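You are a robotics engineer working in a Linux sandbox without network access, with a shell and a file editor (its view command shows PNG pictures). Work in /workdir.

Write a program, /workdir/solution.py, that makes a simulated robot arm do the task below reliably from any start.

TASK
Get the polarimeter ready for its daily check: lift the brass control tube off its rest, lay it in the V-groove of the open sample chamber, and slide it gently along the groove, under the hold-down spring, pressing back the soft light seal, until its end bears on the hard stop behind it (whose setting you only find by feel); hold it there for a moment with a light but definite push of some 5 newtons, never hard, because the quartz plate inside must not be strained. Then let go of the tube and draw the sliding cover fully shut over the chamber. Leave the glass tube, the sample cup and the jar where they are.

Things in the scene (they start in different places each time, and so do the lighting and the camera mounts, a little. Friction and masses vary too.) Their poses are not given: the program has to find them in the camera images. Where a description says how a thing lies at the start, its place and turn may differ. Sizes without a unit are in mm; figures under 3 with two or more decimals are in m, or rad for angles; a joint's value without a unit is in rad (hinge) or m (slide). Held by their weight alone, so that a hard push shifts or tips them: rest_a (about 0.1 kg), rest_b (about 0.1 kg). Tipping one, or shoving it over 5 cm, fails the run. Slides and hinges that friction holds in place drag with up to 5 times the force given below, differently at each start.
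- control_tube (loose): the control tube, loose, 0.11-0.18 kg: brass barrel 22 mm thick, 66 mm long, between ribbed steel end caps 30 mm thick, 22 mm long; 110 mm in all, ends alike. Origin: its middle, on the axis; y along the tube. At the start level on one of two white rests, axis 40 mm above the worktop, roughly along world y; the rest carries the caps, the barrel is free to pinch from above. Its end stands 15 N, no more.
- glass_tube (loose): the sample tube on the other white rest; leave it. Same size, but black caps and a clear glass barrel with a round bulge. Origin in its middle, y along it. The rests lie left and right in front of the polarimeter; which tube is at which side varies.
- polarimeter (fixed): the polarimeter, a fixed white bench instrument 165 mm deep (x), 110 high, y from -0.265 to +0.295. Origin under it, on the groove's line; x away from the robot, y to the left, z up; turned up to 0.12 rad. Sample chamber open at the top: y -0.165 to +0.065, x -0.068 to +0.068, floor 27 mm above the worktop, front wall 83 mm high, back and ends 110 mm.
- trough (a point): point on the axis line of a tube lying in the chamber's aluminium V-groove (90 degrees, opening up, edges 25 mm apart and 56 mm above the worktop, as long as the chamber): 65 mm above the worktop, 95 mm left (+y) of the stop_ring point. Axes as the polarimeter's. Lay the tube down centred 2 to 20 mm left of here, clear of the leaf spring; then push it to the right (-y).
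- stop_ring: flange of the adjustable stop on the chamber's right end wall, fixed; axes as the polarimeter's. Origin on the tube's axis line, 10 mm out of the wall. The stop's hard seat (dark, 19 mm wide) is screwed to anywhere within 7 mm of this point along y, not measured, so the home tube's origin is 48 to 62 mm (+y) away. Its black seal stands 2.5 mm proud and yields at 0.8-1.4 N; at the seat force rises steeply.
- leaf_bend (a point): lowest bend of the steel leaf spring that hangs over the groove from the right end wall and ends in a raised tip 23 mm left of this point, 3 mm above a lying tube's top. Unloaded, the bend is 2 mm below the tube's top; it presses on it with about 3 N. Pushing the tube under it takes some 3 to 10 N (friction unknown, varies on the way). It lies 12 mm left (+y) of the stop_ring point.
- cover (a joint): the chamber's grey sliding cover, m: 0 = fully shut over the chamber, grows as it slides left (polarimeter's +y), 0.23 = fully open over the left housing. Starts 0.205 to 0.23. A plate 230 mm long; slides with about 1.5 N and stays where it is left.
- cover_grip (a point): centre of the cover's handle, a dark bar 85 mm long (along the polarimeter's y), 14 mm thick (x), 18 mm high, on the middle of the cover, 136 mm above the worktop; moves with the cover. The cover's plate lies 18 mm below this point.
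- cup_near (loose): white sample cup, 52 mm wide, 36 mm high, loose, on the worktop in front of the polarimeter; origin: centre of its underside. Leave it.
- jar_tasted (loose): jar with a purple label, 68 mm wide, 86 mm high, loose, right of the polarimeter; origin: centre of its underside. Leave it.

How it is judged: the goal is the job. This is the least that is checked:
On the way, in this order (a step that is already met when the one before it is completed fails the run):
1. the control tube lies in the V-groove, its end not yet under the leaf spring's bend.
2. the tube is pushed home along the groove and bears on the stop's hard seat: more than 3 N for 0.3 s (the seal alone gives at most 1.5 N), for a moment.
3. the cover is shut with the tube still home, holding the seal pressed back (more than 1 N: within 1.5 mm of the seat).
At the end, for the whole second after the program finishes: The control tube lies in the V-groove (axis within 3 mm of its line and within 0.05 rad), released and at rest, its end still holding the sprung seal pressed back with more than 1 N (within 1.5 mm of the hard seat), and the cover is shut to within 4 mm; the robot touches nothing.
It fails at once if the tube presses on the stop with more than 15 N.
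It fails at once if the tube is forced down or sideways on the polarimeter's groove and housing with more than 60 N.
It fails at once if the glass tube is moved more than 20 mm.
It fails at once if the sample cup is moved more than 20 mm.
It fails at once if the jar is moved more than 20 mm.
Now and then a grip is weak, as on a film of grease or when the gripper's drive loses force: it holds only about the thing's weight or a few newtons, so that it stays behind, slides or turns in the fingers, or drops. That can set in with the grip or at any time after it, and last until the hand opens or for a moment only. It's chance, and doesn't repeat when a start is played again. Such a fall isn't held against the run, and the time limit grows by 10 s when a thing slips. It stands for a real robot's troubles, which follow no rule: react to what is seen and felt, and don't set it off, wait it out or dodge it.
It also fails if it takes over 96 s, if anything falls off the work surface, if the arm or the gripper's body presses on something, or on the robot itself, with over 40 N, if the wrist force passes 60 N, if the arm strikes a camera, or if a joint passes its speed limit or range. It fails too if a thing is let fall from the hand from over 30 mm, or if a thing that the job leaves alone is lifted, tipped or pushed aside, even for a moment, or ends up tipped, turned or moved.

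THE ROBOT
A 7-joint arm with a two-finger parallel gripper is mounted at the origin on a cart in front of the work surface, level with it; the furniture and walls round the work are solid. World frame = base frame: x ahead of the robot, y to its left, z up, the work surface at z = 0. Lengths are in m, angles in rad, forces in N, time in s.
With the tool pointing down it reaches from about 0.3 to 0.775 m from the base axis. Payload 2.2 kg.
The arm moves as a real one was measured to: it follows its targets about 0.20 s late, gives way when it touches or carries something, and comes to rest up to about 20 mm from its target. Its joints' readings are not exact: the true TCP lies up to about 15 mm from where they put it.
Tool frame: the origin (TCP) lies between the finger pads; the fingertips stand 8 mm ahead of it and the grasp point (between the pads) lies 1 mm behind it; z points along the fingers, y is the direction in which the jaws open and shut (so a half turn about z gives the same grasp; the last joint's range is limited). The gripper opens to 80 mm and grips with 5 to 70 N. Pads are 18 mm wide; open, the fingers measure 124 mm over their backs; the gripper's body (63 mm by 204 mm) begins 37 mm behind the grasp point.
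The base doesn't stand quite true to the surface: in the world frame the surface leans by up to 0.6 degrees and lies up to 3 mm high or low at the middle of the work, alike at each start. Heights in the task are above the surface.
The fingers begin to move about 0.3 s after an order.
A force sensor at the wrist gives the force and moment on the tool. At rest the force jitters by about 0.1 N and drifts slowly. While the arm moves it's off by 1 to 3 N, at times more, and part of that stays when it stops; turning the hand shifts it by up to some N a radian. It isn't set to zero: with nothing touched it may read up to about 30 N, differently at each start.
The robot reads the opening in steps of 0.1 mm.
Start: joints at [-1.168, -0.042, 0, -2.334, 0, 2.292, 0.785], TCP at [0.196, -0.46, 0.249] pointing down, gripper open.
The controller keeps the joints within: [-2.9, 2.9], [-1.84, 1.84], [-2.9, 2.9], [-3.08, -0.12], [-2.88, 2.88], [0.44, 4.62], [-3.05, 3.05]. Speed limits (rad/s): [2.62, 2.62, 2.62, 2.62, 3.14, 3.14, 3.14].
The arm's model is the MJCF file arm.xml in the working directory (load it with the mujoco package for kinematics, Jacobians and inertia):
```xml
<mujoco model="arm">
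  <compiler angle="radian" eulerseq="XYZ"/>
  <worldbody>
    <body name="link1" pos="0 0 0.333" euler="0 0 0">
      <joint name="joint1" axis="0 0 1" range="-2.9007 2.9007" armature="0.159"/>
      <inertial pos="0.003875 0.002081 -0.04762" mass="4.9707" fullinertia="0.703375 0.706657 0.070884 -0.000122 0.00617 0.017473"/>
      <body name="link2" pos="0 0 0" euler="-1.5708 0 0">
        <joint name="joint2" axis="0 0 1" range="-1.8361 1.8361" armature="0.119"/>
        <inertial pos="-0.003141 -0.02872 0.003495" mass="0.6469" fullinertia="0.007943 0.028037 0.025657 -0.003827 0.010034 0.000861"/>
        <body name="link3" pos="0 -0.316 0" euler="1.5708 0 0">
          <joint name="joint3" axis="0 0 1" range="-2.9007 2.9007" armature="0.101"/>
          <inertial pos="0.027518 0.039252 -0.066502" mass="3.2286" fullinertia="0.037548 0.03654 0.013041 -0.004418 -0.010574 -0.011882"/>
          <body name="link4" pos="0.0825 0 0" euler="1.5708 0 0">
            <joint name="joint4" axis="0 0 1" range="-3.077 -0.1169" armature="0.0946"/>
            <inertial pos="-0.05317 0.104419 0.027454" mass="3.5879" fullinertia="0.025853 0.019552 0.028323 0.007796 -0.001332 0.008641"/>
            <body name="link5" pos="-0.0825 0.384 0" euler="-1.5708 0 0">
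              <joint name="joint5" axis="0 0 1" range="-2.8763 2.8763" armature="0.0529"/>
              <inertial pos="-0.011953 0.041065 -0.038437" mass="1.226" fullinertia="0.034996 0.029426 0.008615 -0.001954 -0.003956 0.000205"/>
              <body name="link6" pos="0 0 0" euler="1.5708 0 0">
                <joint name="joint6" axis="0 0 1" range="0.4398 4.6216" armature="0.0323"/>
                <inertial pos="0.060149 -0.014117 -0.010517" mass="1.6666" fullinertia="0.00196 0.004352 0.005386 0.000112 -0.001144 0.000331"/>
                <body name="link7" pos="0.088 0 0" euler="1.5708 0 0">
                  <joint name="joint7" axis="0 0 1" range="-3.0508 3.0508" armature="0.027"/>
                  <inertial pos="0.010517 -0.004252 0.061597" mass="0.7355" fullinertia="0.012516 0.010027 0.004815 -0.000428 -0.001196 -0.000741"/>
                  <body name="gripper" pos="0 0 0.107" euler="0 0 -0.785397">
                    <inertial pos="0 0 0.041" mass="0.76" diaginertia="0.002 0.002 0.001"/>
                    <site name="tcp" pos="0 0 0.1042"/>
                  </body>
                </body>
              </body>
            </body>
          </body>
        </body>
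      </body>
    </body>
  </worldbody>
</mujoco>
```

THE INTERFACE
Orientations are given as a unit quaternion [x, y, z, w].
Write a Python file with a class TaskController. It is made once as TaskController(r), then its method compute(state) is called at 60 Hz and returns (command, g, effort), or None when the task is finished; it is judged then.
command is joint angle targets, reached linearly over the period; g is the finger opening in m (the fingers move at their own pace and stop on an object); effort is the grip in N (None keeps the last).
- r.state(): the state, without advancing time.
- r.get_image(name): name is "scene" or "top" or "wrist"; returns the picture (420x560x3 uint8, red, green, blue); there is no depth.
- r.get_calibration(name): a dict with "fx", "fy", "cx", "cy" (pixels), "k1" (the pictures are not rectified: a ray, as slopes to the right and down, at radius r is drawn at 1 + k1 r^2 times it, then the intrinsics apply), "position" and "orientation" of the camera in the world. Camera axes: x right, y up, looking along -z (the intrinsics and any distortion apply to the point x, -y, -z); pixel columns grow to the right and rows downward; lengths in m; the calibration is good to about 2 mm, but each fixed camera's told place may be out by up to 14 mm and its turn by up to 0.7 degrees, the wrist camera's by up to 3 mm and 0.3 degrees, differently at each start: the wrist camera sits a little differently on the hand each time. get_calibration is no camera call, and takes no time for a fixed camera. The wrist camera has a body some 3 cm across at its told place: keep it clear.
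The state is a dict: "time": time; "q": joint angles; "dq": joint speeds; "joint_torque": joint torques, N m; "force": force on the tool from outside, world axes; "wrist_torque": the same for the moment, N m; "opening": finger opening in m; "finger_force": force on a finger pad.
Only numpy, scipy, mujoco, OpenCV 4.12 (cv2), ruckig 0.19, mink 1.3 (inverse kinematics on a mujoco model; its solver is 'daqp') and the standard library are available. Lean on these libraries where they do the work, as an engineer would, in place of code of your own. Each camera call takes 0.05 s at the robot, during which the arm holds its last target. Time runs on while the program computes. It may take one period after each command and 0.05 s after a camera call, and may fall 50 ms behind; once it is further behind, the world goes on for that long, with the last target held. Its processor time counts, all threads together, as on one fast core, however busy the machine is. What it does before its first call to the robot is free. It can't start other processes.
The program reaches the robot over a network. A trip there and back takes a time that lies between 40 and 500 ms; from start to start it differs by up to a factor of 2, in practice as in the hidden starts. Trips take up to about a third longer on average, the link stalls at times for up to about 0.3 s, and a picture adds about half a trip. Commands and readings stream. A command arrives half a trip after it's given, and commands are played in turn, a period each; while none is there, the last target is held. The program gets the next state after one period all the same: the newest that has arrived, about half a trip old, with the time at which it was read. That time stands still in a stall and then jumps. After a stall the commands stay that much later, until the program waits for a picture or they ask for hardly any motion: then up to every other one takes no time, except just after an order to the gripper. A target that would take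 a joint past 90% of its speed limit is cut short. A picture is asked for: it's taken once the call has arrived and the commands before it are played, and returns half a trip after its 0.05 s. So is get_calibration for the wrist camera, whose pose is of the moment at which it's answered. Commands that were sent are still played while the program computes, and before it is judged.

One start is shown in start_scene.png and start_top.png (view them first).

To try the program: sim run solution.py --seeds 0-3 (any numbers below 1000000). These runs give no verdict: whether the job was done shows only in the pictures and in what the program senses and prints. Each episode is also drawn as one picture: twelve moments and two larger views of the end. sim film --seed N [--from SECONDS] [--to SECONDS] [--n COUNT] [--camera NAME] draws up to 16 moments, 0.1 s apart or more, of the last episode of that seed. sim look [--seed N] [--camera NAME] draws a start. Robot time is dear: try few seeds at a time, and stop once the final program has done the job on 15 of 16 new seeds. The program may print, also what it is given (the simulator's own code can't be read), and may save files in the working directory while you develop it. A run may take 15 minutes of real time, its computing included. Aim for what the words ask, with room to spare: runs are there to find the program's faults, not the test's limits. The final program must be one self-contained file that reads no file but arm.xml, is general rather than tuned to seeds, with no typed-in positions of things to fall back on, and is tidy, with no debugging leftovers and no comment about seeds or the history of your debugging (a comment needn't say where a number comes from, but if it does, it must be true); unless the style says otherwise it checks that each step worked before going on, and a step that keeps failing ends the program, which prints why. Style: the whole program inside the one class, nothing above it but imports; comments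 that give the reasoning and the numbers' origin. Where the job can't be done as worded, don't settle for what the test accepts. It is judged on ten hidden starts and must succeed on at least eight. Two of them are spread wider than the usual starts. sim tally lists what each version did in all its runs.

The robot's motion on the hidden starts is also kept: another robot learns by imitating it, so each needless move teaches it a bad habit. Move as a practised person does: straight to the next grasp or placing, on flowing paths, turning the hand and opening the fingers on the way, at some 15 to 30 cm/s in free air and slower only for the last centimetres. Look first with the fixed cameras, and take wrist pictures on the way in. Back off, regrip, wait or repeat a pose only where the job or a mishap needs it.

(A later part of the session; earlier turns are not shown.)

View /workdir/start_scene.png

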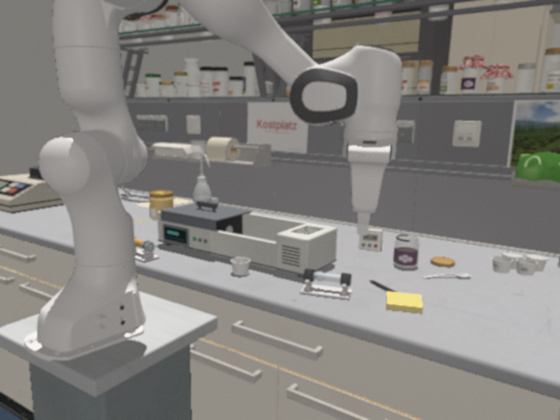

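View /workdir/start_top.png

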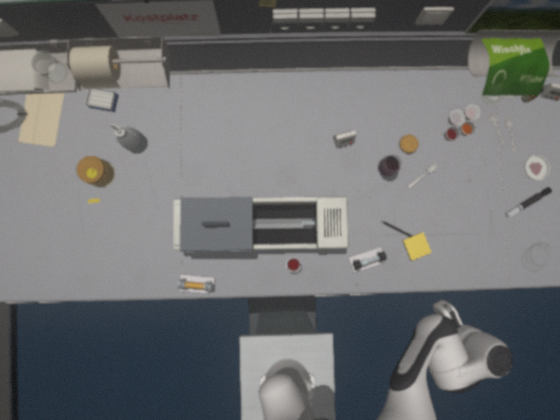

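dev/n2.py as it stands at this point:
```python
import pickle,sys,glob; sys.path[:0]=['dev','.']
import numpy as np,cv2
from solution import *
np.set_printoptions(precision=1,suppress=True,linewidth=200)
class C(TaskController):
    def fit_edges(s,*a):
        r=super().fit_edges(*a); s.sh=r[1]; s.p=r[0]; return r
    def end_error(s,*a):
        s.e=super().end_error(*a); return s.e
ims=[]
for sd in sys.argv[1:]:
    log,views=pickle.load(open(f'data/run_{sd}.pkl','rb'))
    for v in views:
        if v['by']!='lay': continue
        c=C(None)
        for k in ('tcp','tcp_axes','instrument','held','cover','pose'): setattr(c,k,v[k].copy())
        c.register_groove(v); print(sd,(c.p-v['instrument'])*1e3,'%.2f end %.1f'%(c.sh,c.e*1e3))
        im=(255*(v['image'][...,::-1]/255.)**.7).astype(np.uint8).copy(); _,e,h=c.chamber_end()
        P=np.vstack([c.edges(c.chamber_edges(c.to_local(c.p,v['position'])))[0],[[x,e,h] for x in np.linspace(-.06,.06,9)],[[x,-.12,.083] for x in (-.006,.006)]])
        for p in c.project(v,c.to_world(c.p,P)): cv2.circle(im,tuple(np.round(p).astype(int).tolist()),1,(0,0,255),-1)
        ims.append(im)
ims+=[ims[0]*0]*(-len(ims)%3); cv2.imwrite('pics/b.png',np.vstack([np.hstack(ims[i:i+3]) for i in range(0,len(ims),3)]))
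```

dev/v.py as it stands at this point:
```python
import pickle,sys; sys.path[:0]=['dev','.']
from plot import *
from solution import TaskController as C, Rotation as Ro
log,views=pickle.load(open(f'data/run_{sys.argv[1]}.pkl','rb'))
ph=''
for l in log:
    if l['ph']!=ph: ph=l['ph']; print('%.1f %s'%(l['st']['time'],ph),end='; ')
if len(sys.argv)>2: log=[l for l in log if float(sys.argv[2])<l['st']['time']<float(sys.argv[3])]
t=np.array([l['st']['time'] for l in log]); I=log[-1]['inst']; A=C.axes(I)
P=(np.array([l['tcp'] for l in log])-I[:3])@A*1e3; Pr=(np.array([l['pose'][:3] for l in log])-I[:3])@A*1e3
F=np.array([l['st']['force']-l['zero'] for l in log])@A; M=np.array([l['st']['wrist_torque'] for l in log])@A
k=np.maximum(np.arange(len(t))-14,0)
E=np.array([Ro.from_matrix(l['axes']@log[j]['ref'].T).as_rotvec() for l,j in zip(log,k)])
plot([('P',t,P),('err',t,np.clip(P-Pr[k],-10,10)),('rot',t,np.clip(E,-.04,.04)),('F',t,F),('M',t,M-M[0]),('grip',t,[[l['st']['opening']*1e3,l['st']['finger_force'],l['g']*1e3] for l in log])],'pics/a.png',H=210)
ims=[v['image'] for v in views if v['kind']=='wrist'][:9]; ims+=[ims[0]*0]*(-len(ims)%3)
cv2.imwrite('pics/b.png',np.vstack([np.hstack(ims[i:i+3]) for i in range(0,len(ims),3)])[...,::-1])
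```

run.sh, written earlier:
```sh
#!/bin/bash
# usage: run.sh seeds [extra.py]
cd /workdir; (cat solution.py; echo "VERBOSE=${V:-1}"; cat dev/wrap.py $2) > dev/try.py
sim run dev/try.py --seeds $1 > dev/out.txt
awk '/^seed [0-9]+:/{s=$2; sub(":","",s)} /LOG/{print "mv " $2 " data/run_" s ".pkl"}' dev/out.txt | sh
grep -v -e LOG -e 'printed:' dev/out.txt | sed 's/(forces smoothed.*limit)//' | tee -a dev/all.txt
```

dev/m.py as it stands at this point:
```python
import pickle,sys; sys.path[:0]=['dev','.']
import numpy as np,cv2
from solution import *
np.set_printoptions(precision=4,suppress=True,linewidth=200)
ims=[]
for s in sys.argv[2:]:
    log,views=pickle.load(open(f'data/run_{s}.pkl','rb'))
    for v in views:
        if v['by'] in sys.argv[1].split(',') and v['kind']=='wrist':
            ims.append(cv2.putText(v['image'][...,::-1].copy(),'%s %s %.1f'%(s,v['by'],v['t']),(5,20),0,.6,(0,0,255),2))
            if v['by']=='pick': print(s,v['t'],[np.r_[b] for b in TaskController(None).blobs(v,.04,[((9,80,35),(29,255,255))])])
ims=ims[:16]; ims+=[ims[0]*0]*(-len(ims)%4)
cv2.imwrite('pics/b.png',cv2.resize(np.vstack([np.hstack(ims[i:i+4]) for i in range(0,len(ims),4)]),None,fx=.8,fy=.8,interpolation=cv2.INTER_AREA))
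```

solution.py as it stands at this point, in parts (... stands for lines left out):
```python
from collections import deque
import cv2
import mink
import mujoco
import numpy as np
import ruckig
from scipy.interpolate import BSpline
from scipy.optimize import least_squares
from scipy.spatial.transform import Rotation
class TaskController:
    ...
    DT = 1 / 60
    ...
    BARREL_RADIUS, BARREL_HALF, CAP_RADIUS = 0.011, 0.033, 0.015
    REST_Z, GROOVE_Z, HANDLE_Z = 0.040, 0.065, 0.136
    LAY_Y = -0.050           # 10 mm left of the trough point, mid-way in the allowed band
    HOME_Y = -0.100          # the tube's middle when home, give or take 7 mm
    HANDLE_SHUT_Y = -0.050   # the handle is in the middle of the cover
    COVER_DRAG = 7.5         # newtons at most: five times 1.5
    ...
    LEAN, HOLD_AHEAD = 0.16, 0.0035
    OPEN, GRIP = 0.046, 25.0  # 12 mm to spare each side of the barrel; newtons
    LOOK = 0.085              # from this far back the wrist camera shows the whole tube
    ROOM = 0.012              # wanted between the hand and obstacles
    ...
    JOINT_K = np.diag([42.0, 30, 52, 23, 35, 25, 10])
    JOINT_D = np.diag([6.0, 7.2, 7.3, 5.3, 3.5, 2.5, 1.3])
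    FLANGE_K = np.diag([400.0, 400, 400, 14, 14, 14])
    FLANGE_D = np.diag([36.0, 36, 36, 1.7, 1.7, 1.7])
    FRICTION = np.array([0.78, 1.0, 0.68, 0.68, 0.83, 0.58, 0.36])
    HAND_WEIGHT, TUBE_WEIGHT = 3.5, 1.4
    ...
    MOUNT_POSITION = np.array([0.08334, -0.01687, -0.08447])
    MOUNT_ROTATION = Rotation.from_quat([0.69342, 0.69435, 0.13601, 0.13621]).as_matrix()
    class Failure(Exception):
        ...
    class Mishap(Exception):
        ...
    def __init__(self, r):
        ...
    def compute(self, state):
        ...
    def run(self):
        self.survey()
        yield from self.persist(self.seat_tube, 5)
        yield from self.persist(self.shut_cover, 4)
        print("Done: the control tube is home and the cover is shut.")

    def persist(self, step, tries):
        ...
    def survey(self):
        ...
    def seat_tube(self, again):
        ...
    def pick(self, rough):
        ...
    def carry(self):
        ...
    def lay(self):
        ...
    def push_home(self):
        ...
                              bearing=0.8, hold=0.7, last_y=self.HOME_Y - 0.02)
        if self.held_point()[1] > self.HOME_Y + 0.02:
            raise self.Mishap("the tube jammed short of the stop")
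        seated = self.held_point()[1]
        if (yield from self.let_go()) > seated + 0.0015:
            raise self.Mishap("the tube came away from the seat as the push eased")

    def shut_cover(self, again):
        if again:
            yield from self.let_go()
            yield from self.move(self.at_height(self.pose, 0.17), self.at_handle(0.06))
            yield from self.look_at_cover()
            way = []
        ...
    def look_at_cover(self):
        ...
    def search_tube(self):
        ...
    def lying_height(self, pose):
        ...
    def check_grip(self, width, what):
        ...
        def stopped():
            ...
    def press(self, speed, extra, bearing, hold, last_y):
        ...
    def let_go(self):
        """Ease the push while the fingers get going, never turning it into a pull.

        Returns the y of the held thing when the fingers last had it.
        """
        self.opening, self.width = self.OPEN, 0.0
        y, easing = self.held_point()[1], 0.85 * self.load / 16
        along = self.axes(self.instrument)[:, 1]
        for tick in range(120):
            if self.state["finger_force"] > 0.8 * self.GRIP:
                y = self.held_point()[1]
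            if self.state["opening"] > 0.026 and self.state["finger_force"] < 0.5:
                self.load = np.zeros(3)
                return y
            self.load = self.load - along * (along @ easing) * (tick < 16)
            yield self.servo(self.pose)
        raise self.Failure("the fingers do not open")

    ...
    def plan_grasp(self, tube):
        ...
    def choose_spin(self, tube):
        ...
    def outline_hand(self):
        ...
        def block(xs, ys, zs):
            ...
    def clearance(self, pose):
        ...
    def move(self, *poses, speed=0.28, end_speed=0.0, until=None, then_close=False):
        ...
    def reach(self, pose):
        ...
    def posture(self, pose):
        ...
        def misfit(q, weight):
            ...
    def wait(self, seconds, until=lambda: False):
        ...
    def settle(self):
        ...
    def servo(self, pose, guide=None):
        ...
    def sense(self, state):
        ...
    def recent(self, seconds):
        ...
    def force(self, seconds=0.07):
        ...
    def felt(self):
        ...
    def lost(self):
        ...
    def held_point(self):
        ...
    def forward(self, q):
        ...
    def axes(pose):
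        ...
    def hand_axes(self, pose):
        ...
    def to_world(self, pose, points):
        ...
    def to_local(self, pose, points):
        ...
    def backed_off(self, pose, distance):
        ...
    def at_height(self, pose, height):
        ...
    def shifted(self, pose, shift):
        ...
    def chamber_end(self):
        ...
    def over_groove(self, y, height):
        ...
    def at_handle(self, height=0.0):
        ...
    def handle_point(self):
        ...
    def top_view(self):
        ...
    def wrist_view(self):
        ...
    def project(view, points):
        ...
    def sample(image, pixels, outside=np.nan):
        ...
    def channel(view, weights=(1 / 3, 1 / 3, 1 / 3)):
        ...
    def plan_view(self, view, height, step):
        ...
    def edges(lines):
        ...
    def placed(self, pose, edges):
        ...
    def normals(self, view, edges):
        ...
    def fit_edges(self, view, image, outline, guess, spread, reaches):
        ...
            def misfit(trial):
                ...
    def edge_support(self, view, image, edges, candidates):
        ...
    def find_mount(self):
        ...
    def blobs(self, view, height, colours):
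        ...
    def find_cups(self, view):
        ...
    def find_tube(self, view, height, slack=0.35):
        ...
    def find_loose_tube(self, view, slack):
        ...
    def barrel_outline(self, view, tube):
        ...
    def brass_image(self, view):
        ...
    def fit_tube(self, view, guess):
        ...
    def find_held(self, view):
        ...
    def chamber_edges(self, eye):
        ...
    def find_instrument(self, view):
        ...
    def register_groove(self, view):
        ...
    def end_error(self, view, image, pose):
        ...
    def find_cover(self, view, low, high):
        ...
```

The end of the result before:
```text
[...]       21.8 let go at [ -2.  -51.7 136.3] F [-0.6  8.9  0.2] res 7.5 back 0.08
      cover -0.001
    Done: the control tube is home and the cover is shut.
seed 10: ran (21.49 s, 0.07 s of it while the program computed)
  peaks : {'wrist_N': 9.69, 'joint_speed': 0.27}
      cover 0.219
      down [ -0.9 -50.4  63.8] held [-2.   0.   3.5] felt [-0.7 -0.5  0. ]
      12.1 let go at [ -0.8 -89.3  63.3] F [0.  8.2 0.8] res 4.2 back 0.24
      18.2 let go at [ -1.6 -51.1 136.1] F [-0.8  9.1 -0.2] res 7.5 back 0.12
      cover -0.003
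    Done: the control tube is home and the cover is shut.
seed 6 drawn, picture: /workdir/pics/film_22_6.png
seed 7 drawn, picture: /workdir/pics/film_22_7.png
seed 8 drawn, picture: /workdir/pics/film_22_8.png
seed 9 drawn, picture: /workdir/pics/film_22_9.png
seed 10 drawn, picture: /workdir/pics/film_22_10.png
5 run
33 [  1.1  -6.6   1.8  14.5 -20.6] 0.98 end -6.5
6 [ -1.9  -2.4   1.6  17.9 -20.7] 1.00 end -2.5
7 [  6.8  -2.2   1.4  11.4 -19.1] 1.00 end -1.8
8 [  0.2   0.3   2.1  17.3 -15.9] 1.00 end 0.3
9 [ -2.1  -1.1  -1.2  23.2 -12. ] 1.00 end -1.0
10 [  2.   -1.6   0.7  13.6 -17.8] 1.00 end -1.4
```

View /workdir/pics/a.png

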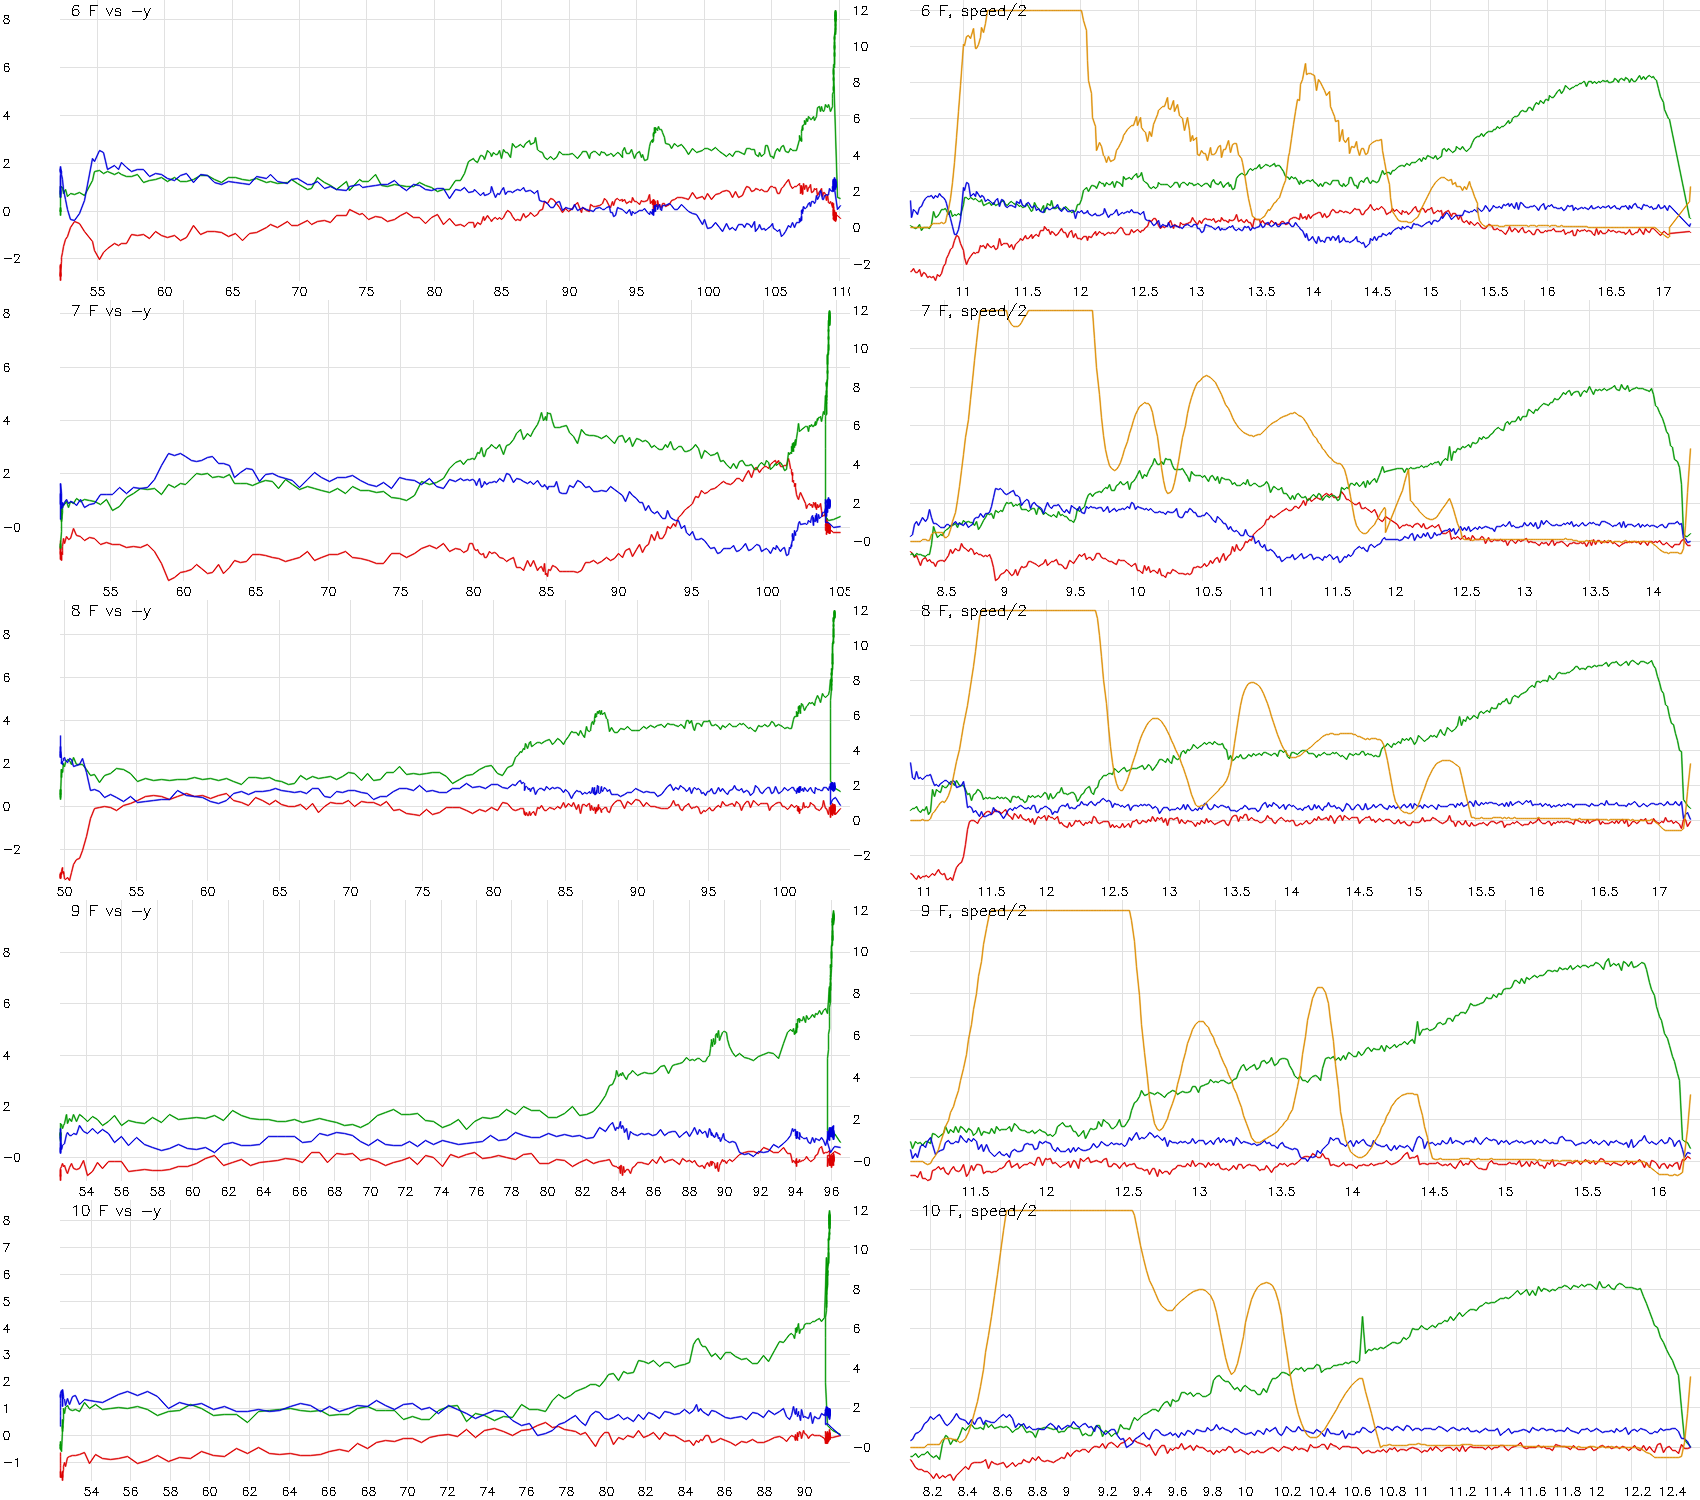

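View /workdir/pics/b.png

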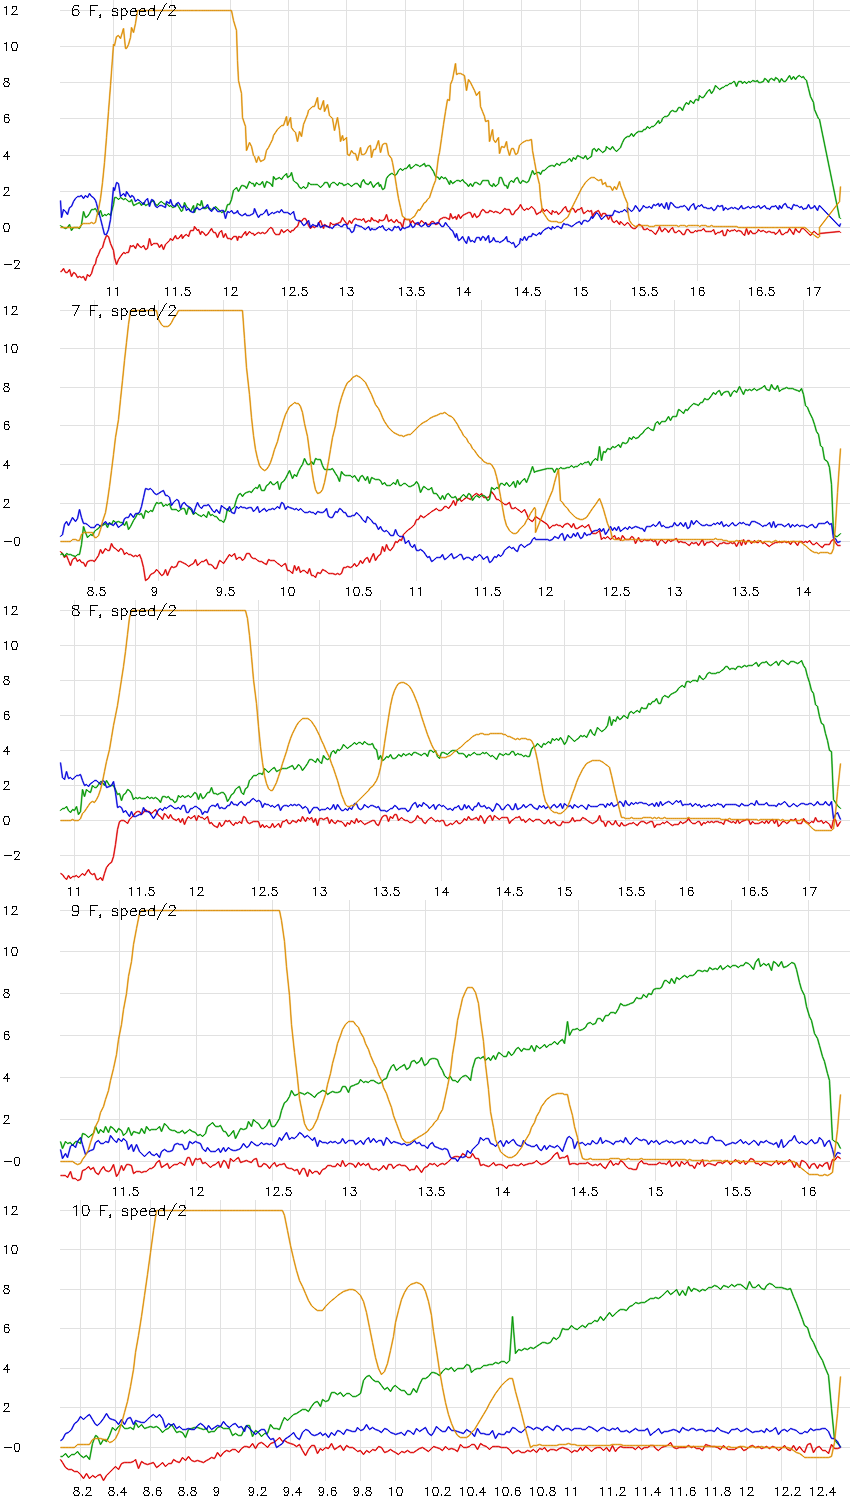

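```bash
cd /workdir; python dev/n2.py 33 7 10 >/dev/null; cp pics/b.png pics/c.png
cat > dev/x_creep.py <<'E'
_B2=TaskController
class TaskController(_B2):
    def let_go(s):
        s.wrist_view(); yield from super().let_go(); yield from s.wait(.4); s.wrist_view(); yield from s.wait(9); s.wrist_view()
        raise s.Failure('end of test')
E
V=0 dev/run.sh 10 dev/x_creep.py
cat > dev/o.py <<'E'
import pickle,sys; sys.path[:0]=['.']
import numpy as np,cv2
from solution import *
log,views=pickle.load(open('data/run_10.pkl','rb')); c=TaskController(None); o=[]
for v in views[-3:]:
    y,x=np.mgrid[-.172:-.102:.000125,-.035:.035:.000125]; z=np.where(abs(x)<.0065,.082,.065+np.sqrt(np.maximum(.015**2-x*x,0)))
    o.append(c.sample(v['image'],c.project(v,c.to_world(v['instrument'],np.dstack([x-.001,y,z-.001]))),0)[:,:560,::-1].copy())
g=[a.mean(2) for a in o]
def sh(a,b,rows,cols):
    pa=np.gradient(a[:,cols].mean(1)); pb=np.gradient(b[:,cols].mean(1)); k=np.arange(-14,15)
    return k[np.argmax([pa[rows]@np.roll(pb,-i)[rows] for i in k])]*.125
for i in (1,2): print('leaf',sh(g[0],g[i],slice(330,520),slice(255,305)),'cap',sh(g[0],g[i],slice(150,380),slice(185,215)),sh(g[0],g[i],slice(150,380),slice(350,380)))
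cv2.imwrite('pics/b.png',np.vstack([np.hstack(o),cv2.imread('pics/c.png')]))
E
python dev/o.py
```

View /workdir/pics/b.png

```text
seed 10: ran (24.65 s, 0.16 s of it while the program computed)
  peaks : {'wrist_N': 8.3, 'joint_speed': 0.27}
      cover 0.219
      down [ -0.6 -50.4  63.7] held [-2.   0.   3.5] felt [-0.5 -0.3  0.1]
      12.9 let go at [ -0.9 -93.5  63.1] F [-0.1  8.2  0.8] res 4.2 back 0.25
    Stopped: end of test
seed 10 drawn, picture: /workdir/pics/film_23_10.png
1 run
leaf 1.375 cap 0.375 0.5
leaf 1.625 cap 0.625 0.5
```

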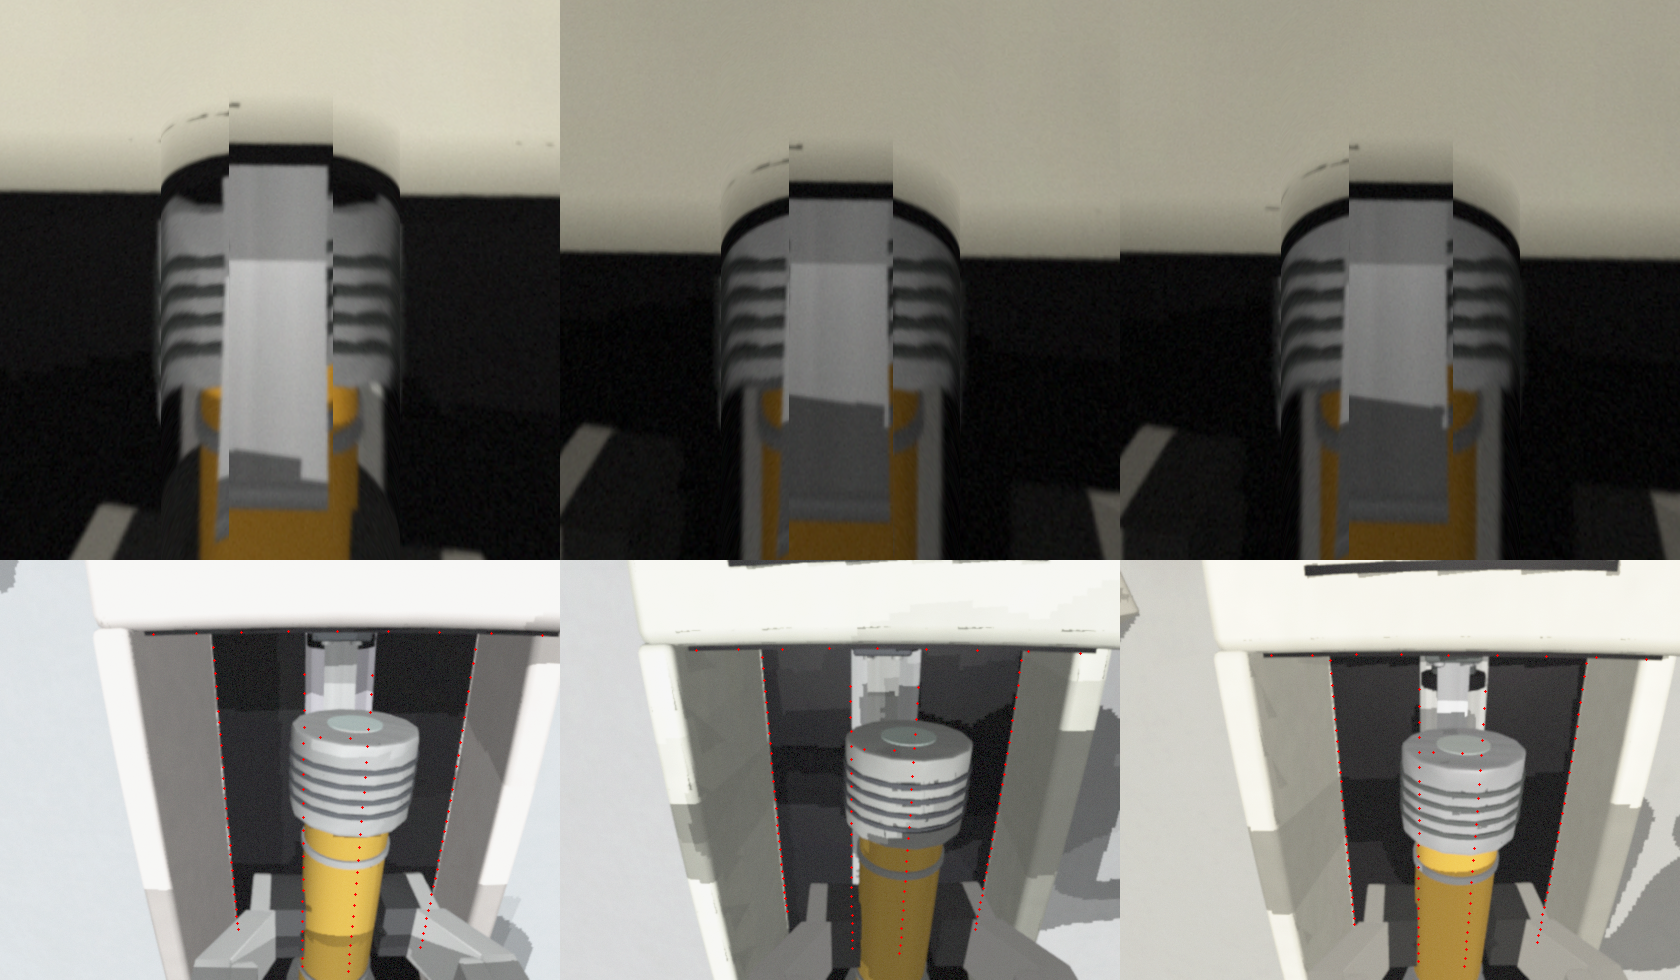

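```bash
cd /workdir; python dev/n2.py 10; cat > dev/q.py <<'E'
import pickle,sys,numpy as np
np.set_printoptions(precision=1,suppress=True,linewidth=200)
for s in sys.argv[1:]:
    log,views=pickle.load(open(f'data/run_{s}.pkl','rb'))
    for v in views:
        if v['by'] in('lay','pick'):
            i=v['i']; print(s,v['by'],[('%.2f'%log[j]['st']['time'],((log[j]['tcp']-v['tcp'])*1e3).round(1).tolist()) for j in (i-8,i-4,i-1,i+3)])
E
python dev/q.py 10 7 33 6; sed -i 's/0.85 \* self.load \/ 16/self.load \/ 16/' solution.py
cat > dev/x_slip.py <<'E'
_B2=TaskController
class TaskController(_B2):
    # loosen the fingers once in each of: lift-off, slide, drawing the cover
    def _inject(s,out):
        if not hasattr(s,'_todo'): s._todo=['lift','slide','cover']; s._on=None
        ph=s._phase()
        if s._on and out[1]>0.03: s._on=None
        if not s._on and s._todo:
            k=s._todo[0]
            if k=='lift' and out[1]==0: s._on=.0232
            if k=='slide' and 'push_home/press' in ph and s.held_point()[1]<-.083: s._on=.0232
            if k=='cover' and 'shut_cover' in ph and s.width and s.held_point()[1]<.13: s._on=.0165; s._y=s.held_point()[1]
            if s._on: s._todo.pop(0); print('  inject',k,s.state['time']); s._k=k
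        if s._on and s._k=='lift' and 'carry' in ph and s.pose[2]>.05: s._on=None
        if s._on and s._k=='cover' and s.held_point()[1]<s._y-.075: s._on=None
        return (out[0],s._on or out[1],out[2])
E
V=0 dev/run.sh 11-12 dev/x_slip.py; python dev/v.py 12
```

View /workdir/pics/a.png

```text
10 [  1.9  -1.7   0.7  13.8 -18.7] 0.98 end -1.5
10 pick [('2.28', [-4.2, -3.6, 3.3]), ('2.35', [-1.6, -1.2, 1.3]), ('2.40', [-0.6, -0.3, 0.5]), ('2.66', [0.1, -0.0, 0.1])]
10 lay [('6.21', [-1.8, -2.0, 1.9]), ('6.28', [-0.4, 0.2, 0.9]), ('6.33', [-0.0, 0.8, 0.4]), ('6.59', [0.0, -0.2, 0.0])]
7 pick [('2.32', [-3.7, -3.7, 2.9]), ('2.38', [-1.4, -1.2, 1.2]), ('2.43', [-0.5, -0.3, 0.5]), ('2.67', [0.1, -0.0, 0.0])]
7 lay [('6.33', [-1.9, -1.4, 1.9]), ('6.39', [-0.5, 0.2, 0.9]), ('6.44', [-0.1, 0.8, 0.4]), ('6.68', [0.0, -0.2, 0.0])]
33 pick [('2.36', [-4.5, -4.8, 3.8]), ('2.43', [-1.6, -1.4, 1.7]), ('2.48', [-0.8, -0.5, 1.0]), ('2.77', [0.0, -0.0, 0.0])]
33 lay [('6.16', [-2.9, -3.1, 2.7]), ('6.22', [-1.1, -0.9, 1.6]), ('6.27', [-0.3, 0.1, 0.9]), ('6.51', [0.0, -0.2, 0.0])]
6 pick [('4.50', [-0.0, -2.7, 1.0]), ('4.57', [-0.2, -0.6, 0.4]), ('4.62', [-0.2, 0.0, 0.2]), ('4.88', [0.0, -0.0, -0.0])]
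6 lay [('8.68', [-1.0, 0.1, 2.1]), ('8.74', [-0.3, -0.9, 0.7]), ('8.79', [-0.2, -1.0, 0.1]), ('9.06', [0.1, 0.1, 0.1])]
seed 11: ran (52.18 s, 0.61 s of it while the program computed)
  peaks : {'wrist_N': 8.8, 'joint_speed': 0.26}
      cover 0.214
      inject lift 5.8667
    Mishap at 7.8 s: the tube slipped out of the fingers
      7.8 let go at [-237.9  405.   144.9] F [ 0.1 -0.3  0.5] res 0.0 back 0.00
      down [ -1.1 -50.8  62.6] held [2.  0.  3.5] felt [-1.6  0.4  1. ]
      inject slide 17.9167
    Mishap at 22.3 s: the grip slipped while pushing
      22.3 let go at [  -3.  -120.1   60.7] F [-0.   3.7  0.6] res 4.3 back 0.00
      down [ -2.2 -99.8  62.5] held [ 0.  -0.   3.5] felt [ 0.  -0.  -0.4]
    Mishap at 29.9 s: the grip slipped while pushing
      29.9 let go at [  -2.8 -120.1   63.3] F [0.3 1.8 0.5] res 4.3 back -1.61
      down [ -2.2 -99.3  62.6] held [0.  0.  3.5] felt [ 0.1 -0.1 -0.6]
      37.4 let go at [  -2.4 -102.2   62.5] F [0.3 7.4 0.4] res 4.3 back 0.29
      inject cover 41.1667
    Mishap at 42.1 s: the grip slipped while pushing
      42.1 let go at [  0.6 -39.1 136.9] F [ 0.3 -0.4 -0.1] res 7.5 back 0.00
      cover 0.101
      48.8 let go at [ -2.9 -58.1 136.6] F [ 0.4  8.6 -0.6] res 7.5 back 0.22
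      cover 0.0
    Done: the control tube is home and the cover is shut.
seed 12: ran (34.21 s, 0.24 s of it while the program computed)
  peaks : {'wrist_N': 9.81, 'joint_speed': 0.42}
      cover 0.206
      inject lift 3.375
    Mishap at 5.3 s: the tube slipped out of the fingers
      5.3 let go at [-170.8 -216.7  152.9] F [-0.2  0.1  0.9] res 0.0 back 0.00
      down [ -0.7 -49.9  65. ] held [-1.   0.   3.5] felt [-0.5  0.   0. ]
      inject slide 14.6167
      20.1 let go at [  -1.  -116.7   63.7] F [-0.   8.5  0.9] res 4.6 back 0.00
      inject cover 23.9167
    Mishap at 24.8 s: the grip slipped while pushing
      24.8 let go at [ -1.3 -35.3 138.1] F [-0.7 -0.4  0.8] res 7.5 back 0.00
      cover 0.1051
      30.9 let go at [ -1.8 -54.4 136.5] F [-0.6  8.9  0.1] res 7.5 back 0.17
      cover 0.004
    Done: the control tube is home and the cover is shut.
seed 11 drawn, picture: /workdir/pics/film_25_11.png
seed 12 drawn, picture: /workdir/pics/film_25_12.png
2 run
0.0 persist/seat_tube/pick/move; 2.3 persist/seat_tube/pick/settle/wait; 2.5 persist/seat_tube/pick/move; 3.6 persist/seat_tube/pick/check_grip/wait; 4.1 persist/seat_tube/carry/move; 5.0 persist/seat_tube/carry/settle/wait; 5.3 persist/seat_tube/search_tube/let_go/let_go; 6.0 persist/seat_tube/search_tube/settle/wait; 6.2 persist/seat_tube/pick/move; 7.2 persist/seat_tube/pick/settle/wait; 7.4 persist/seat_tube/pick/move; 8.5 persist/seat_tube/pick/check_grip/wait; 9.0 persist/seat_tube/carry/move; 11.0 persist/seat_tube/carry/settle/wait; 11.2 persist/seat_tube/lay/move; 12.3 persist/seat_tube/lay; 12.8 persist/seat_tube/push_home/push_home/press; 20.1 persist/seat_tube/push_home/push_home/let_go/let_go; 20.7 persist/shut_cover/move; 22.7 persist/shut_cover/check_grip/wait; 23.2 persist/shut_cover/move; 24.8 persist/shut_cover/press; 24.8 persist/shut_cover/let_go/let_go; 25.5 persist/shut_cover/move; 26.5 persist/shut_cover/look_at_cover/settle/wait; 26.7 persist/shut_cover/move; 27.7 persist/shut_cover/check_grip/wait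; 28.3 persist/shut_cover/move; 29.3 persist/shut_cover/press; 30.9 persist/shut_cover/let_go/let_go; 31.5 persist/shut_cover/move; 32.3 persist/shut_cover/look_at_cover/settle/wait;
```

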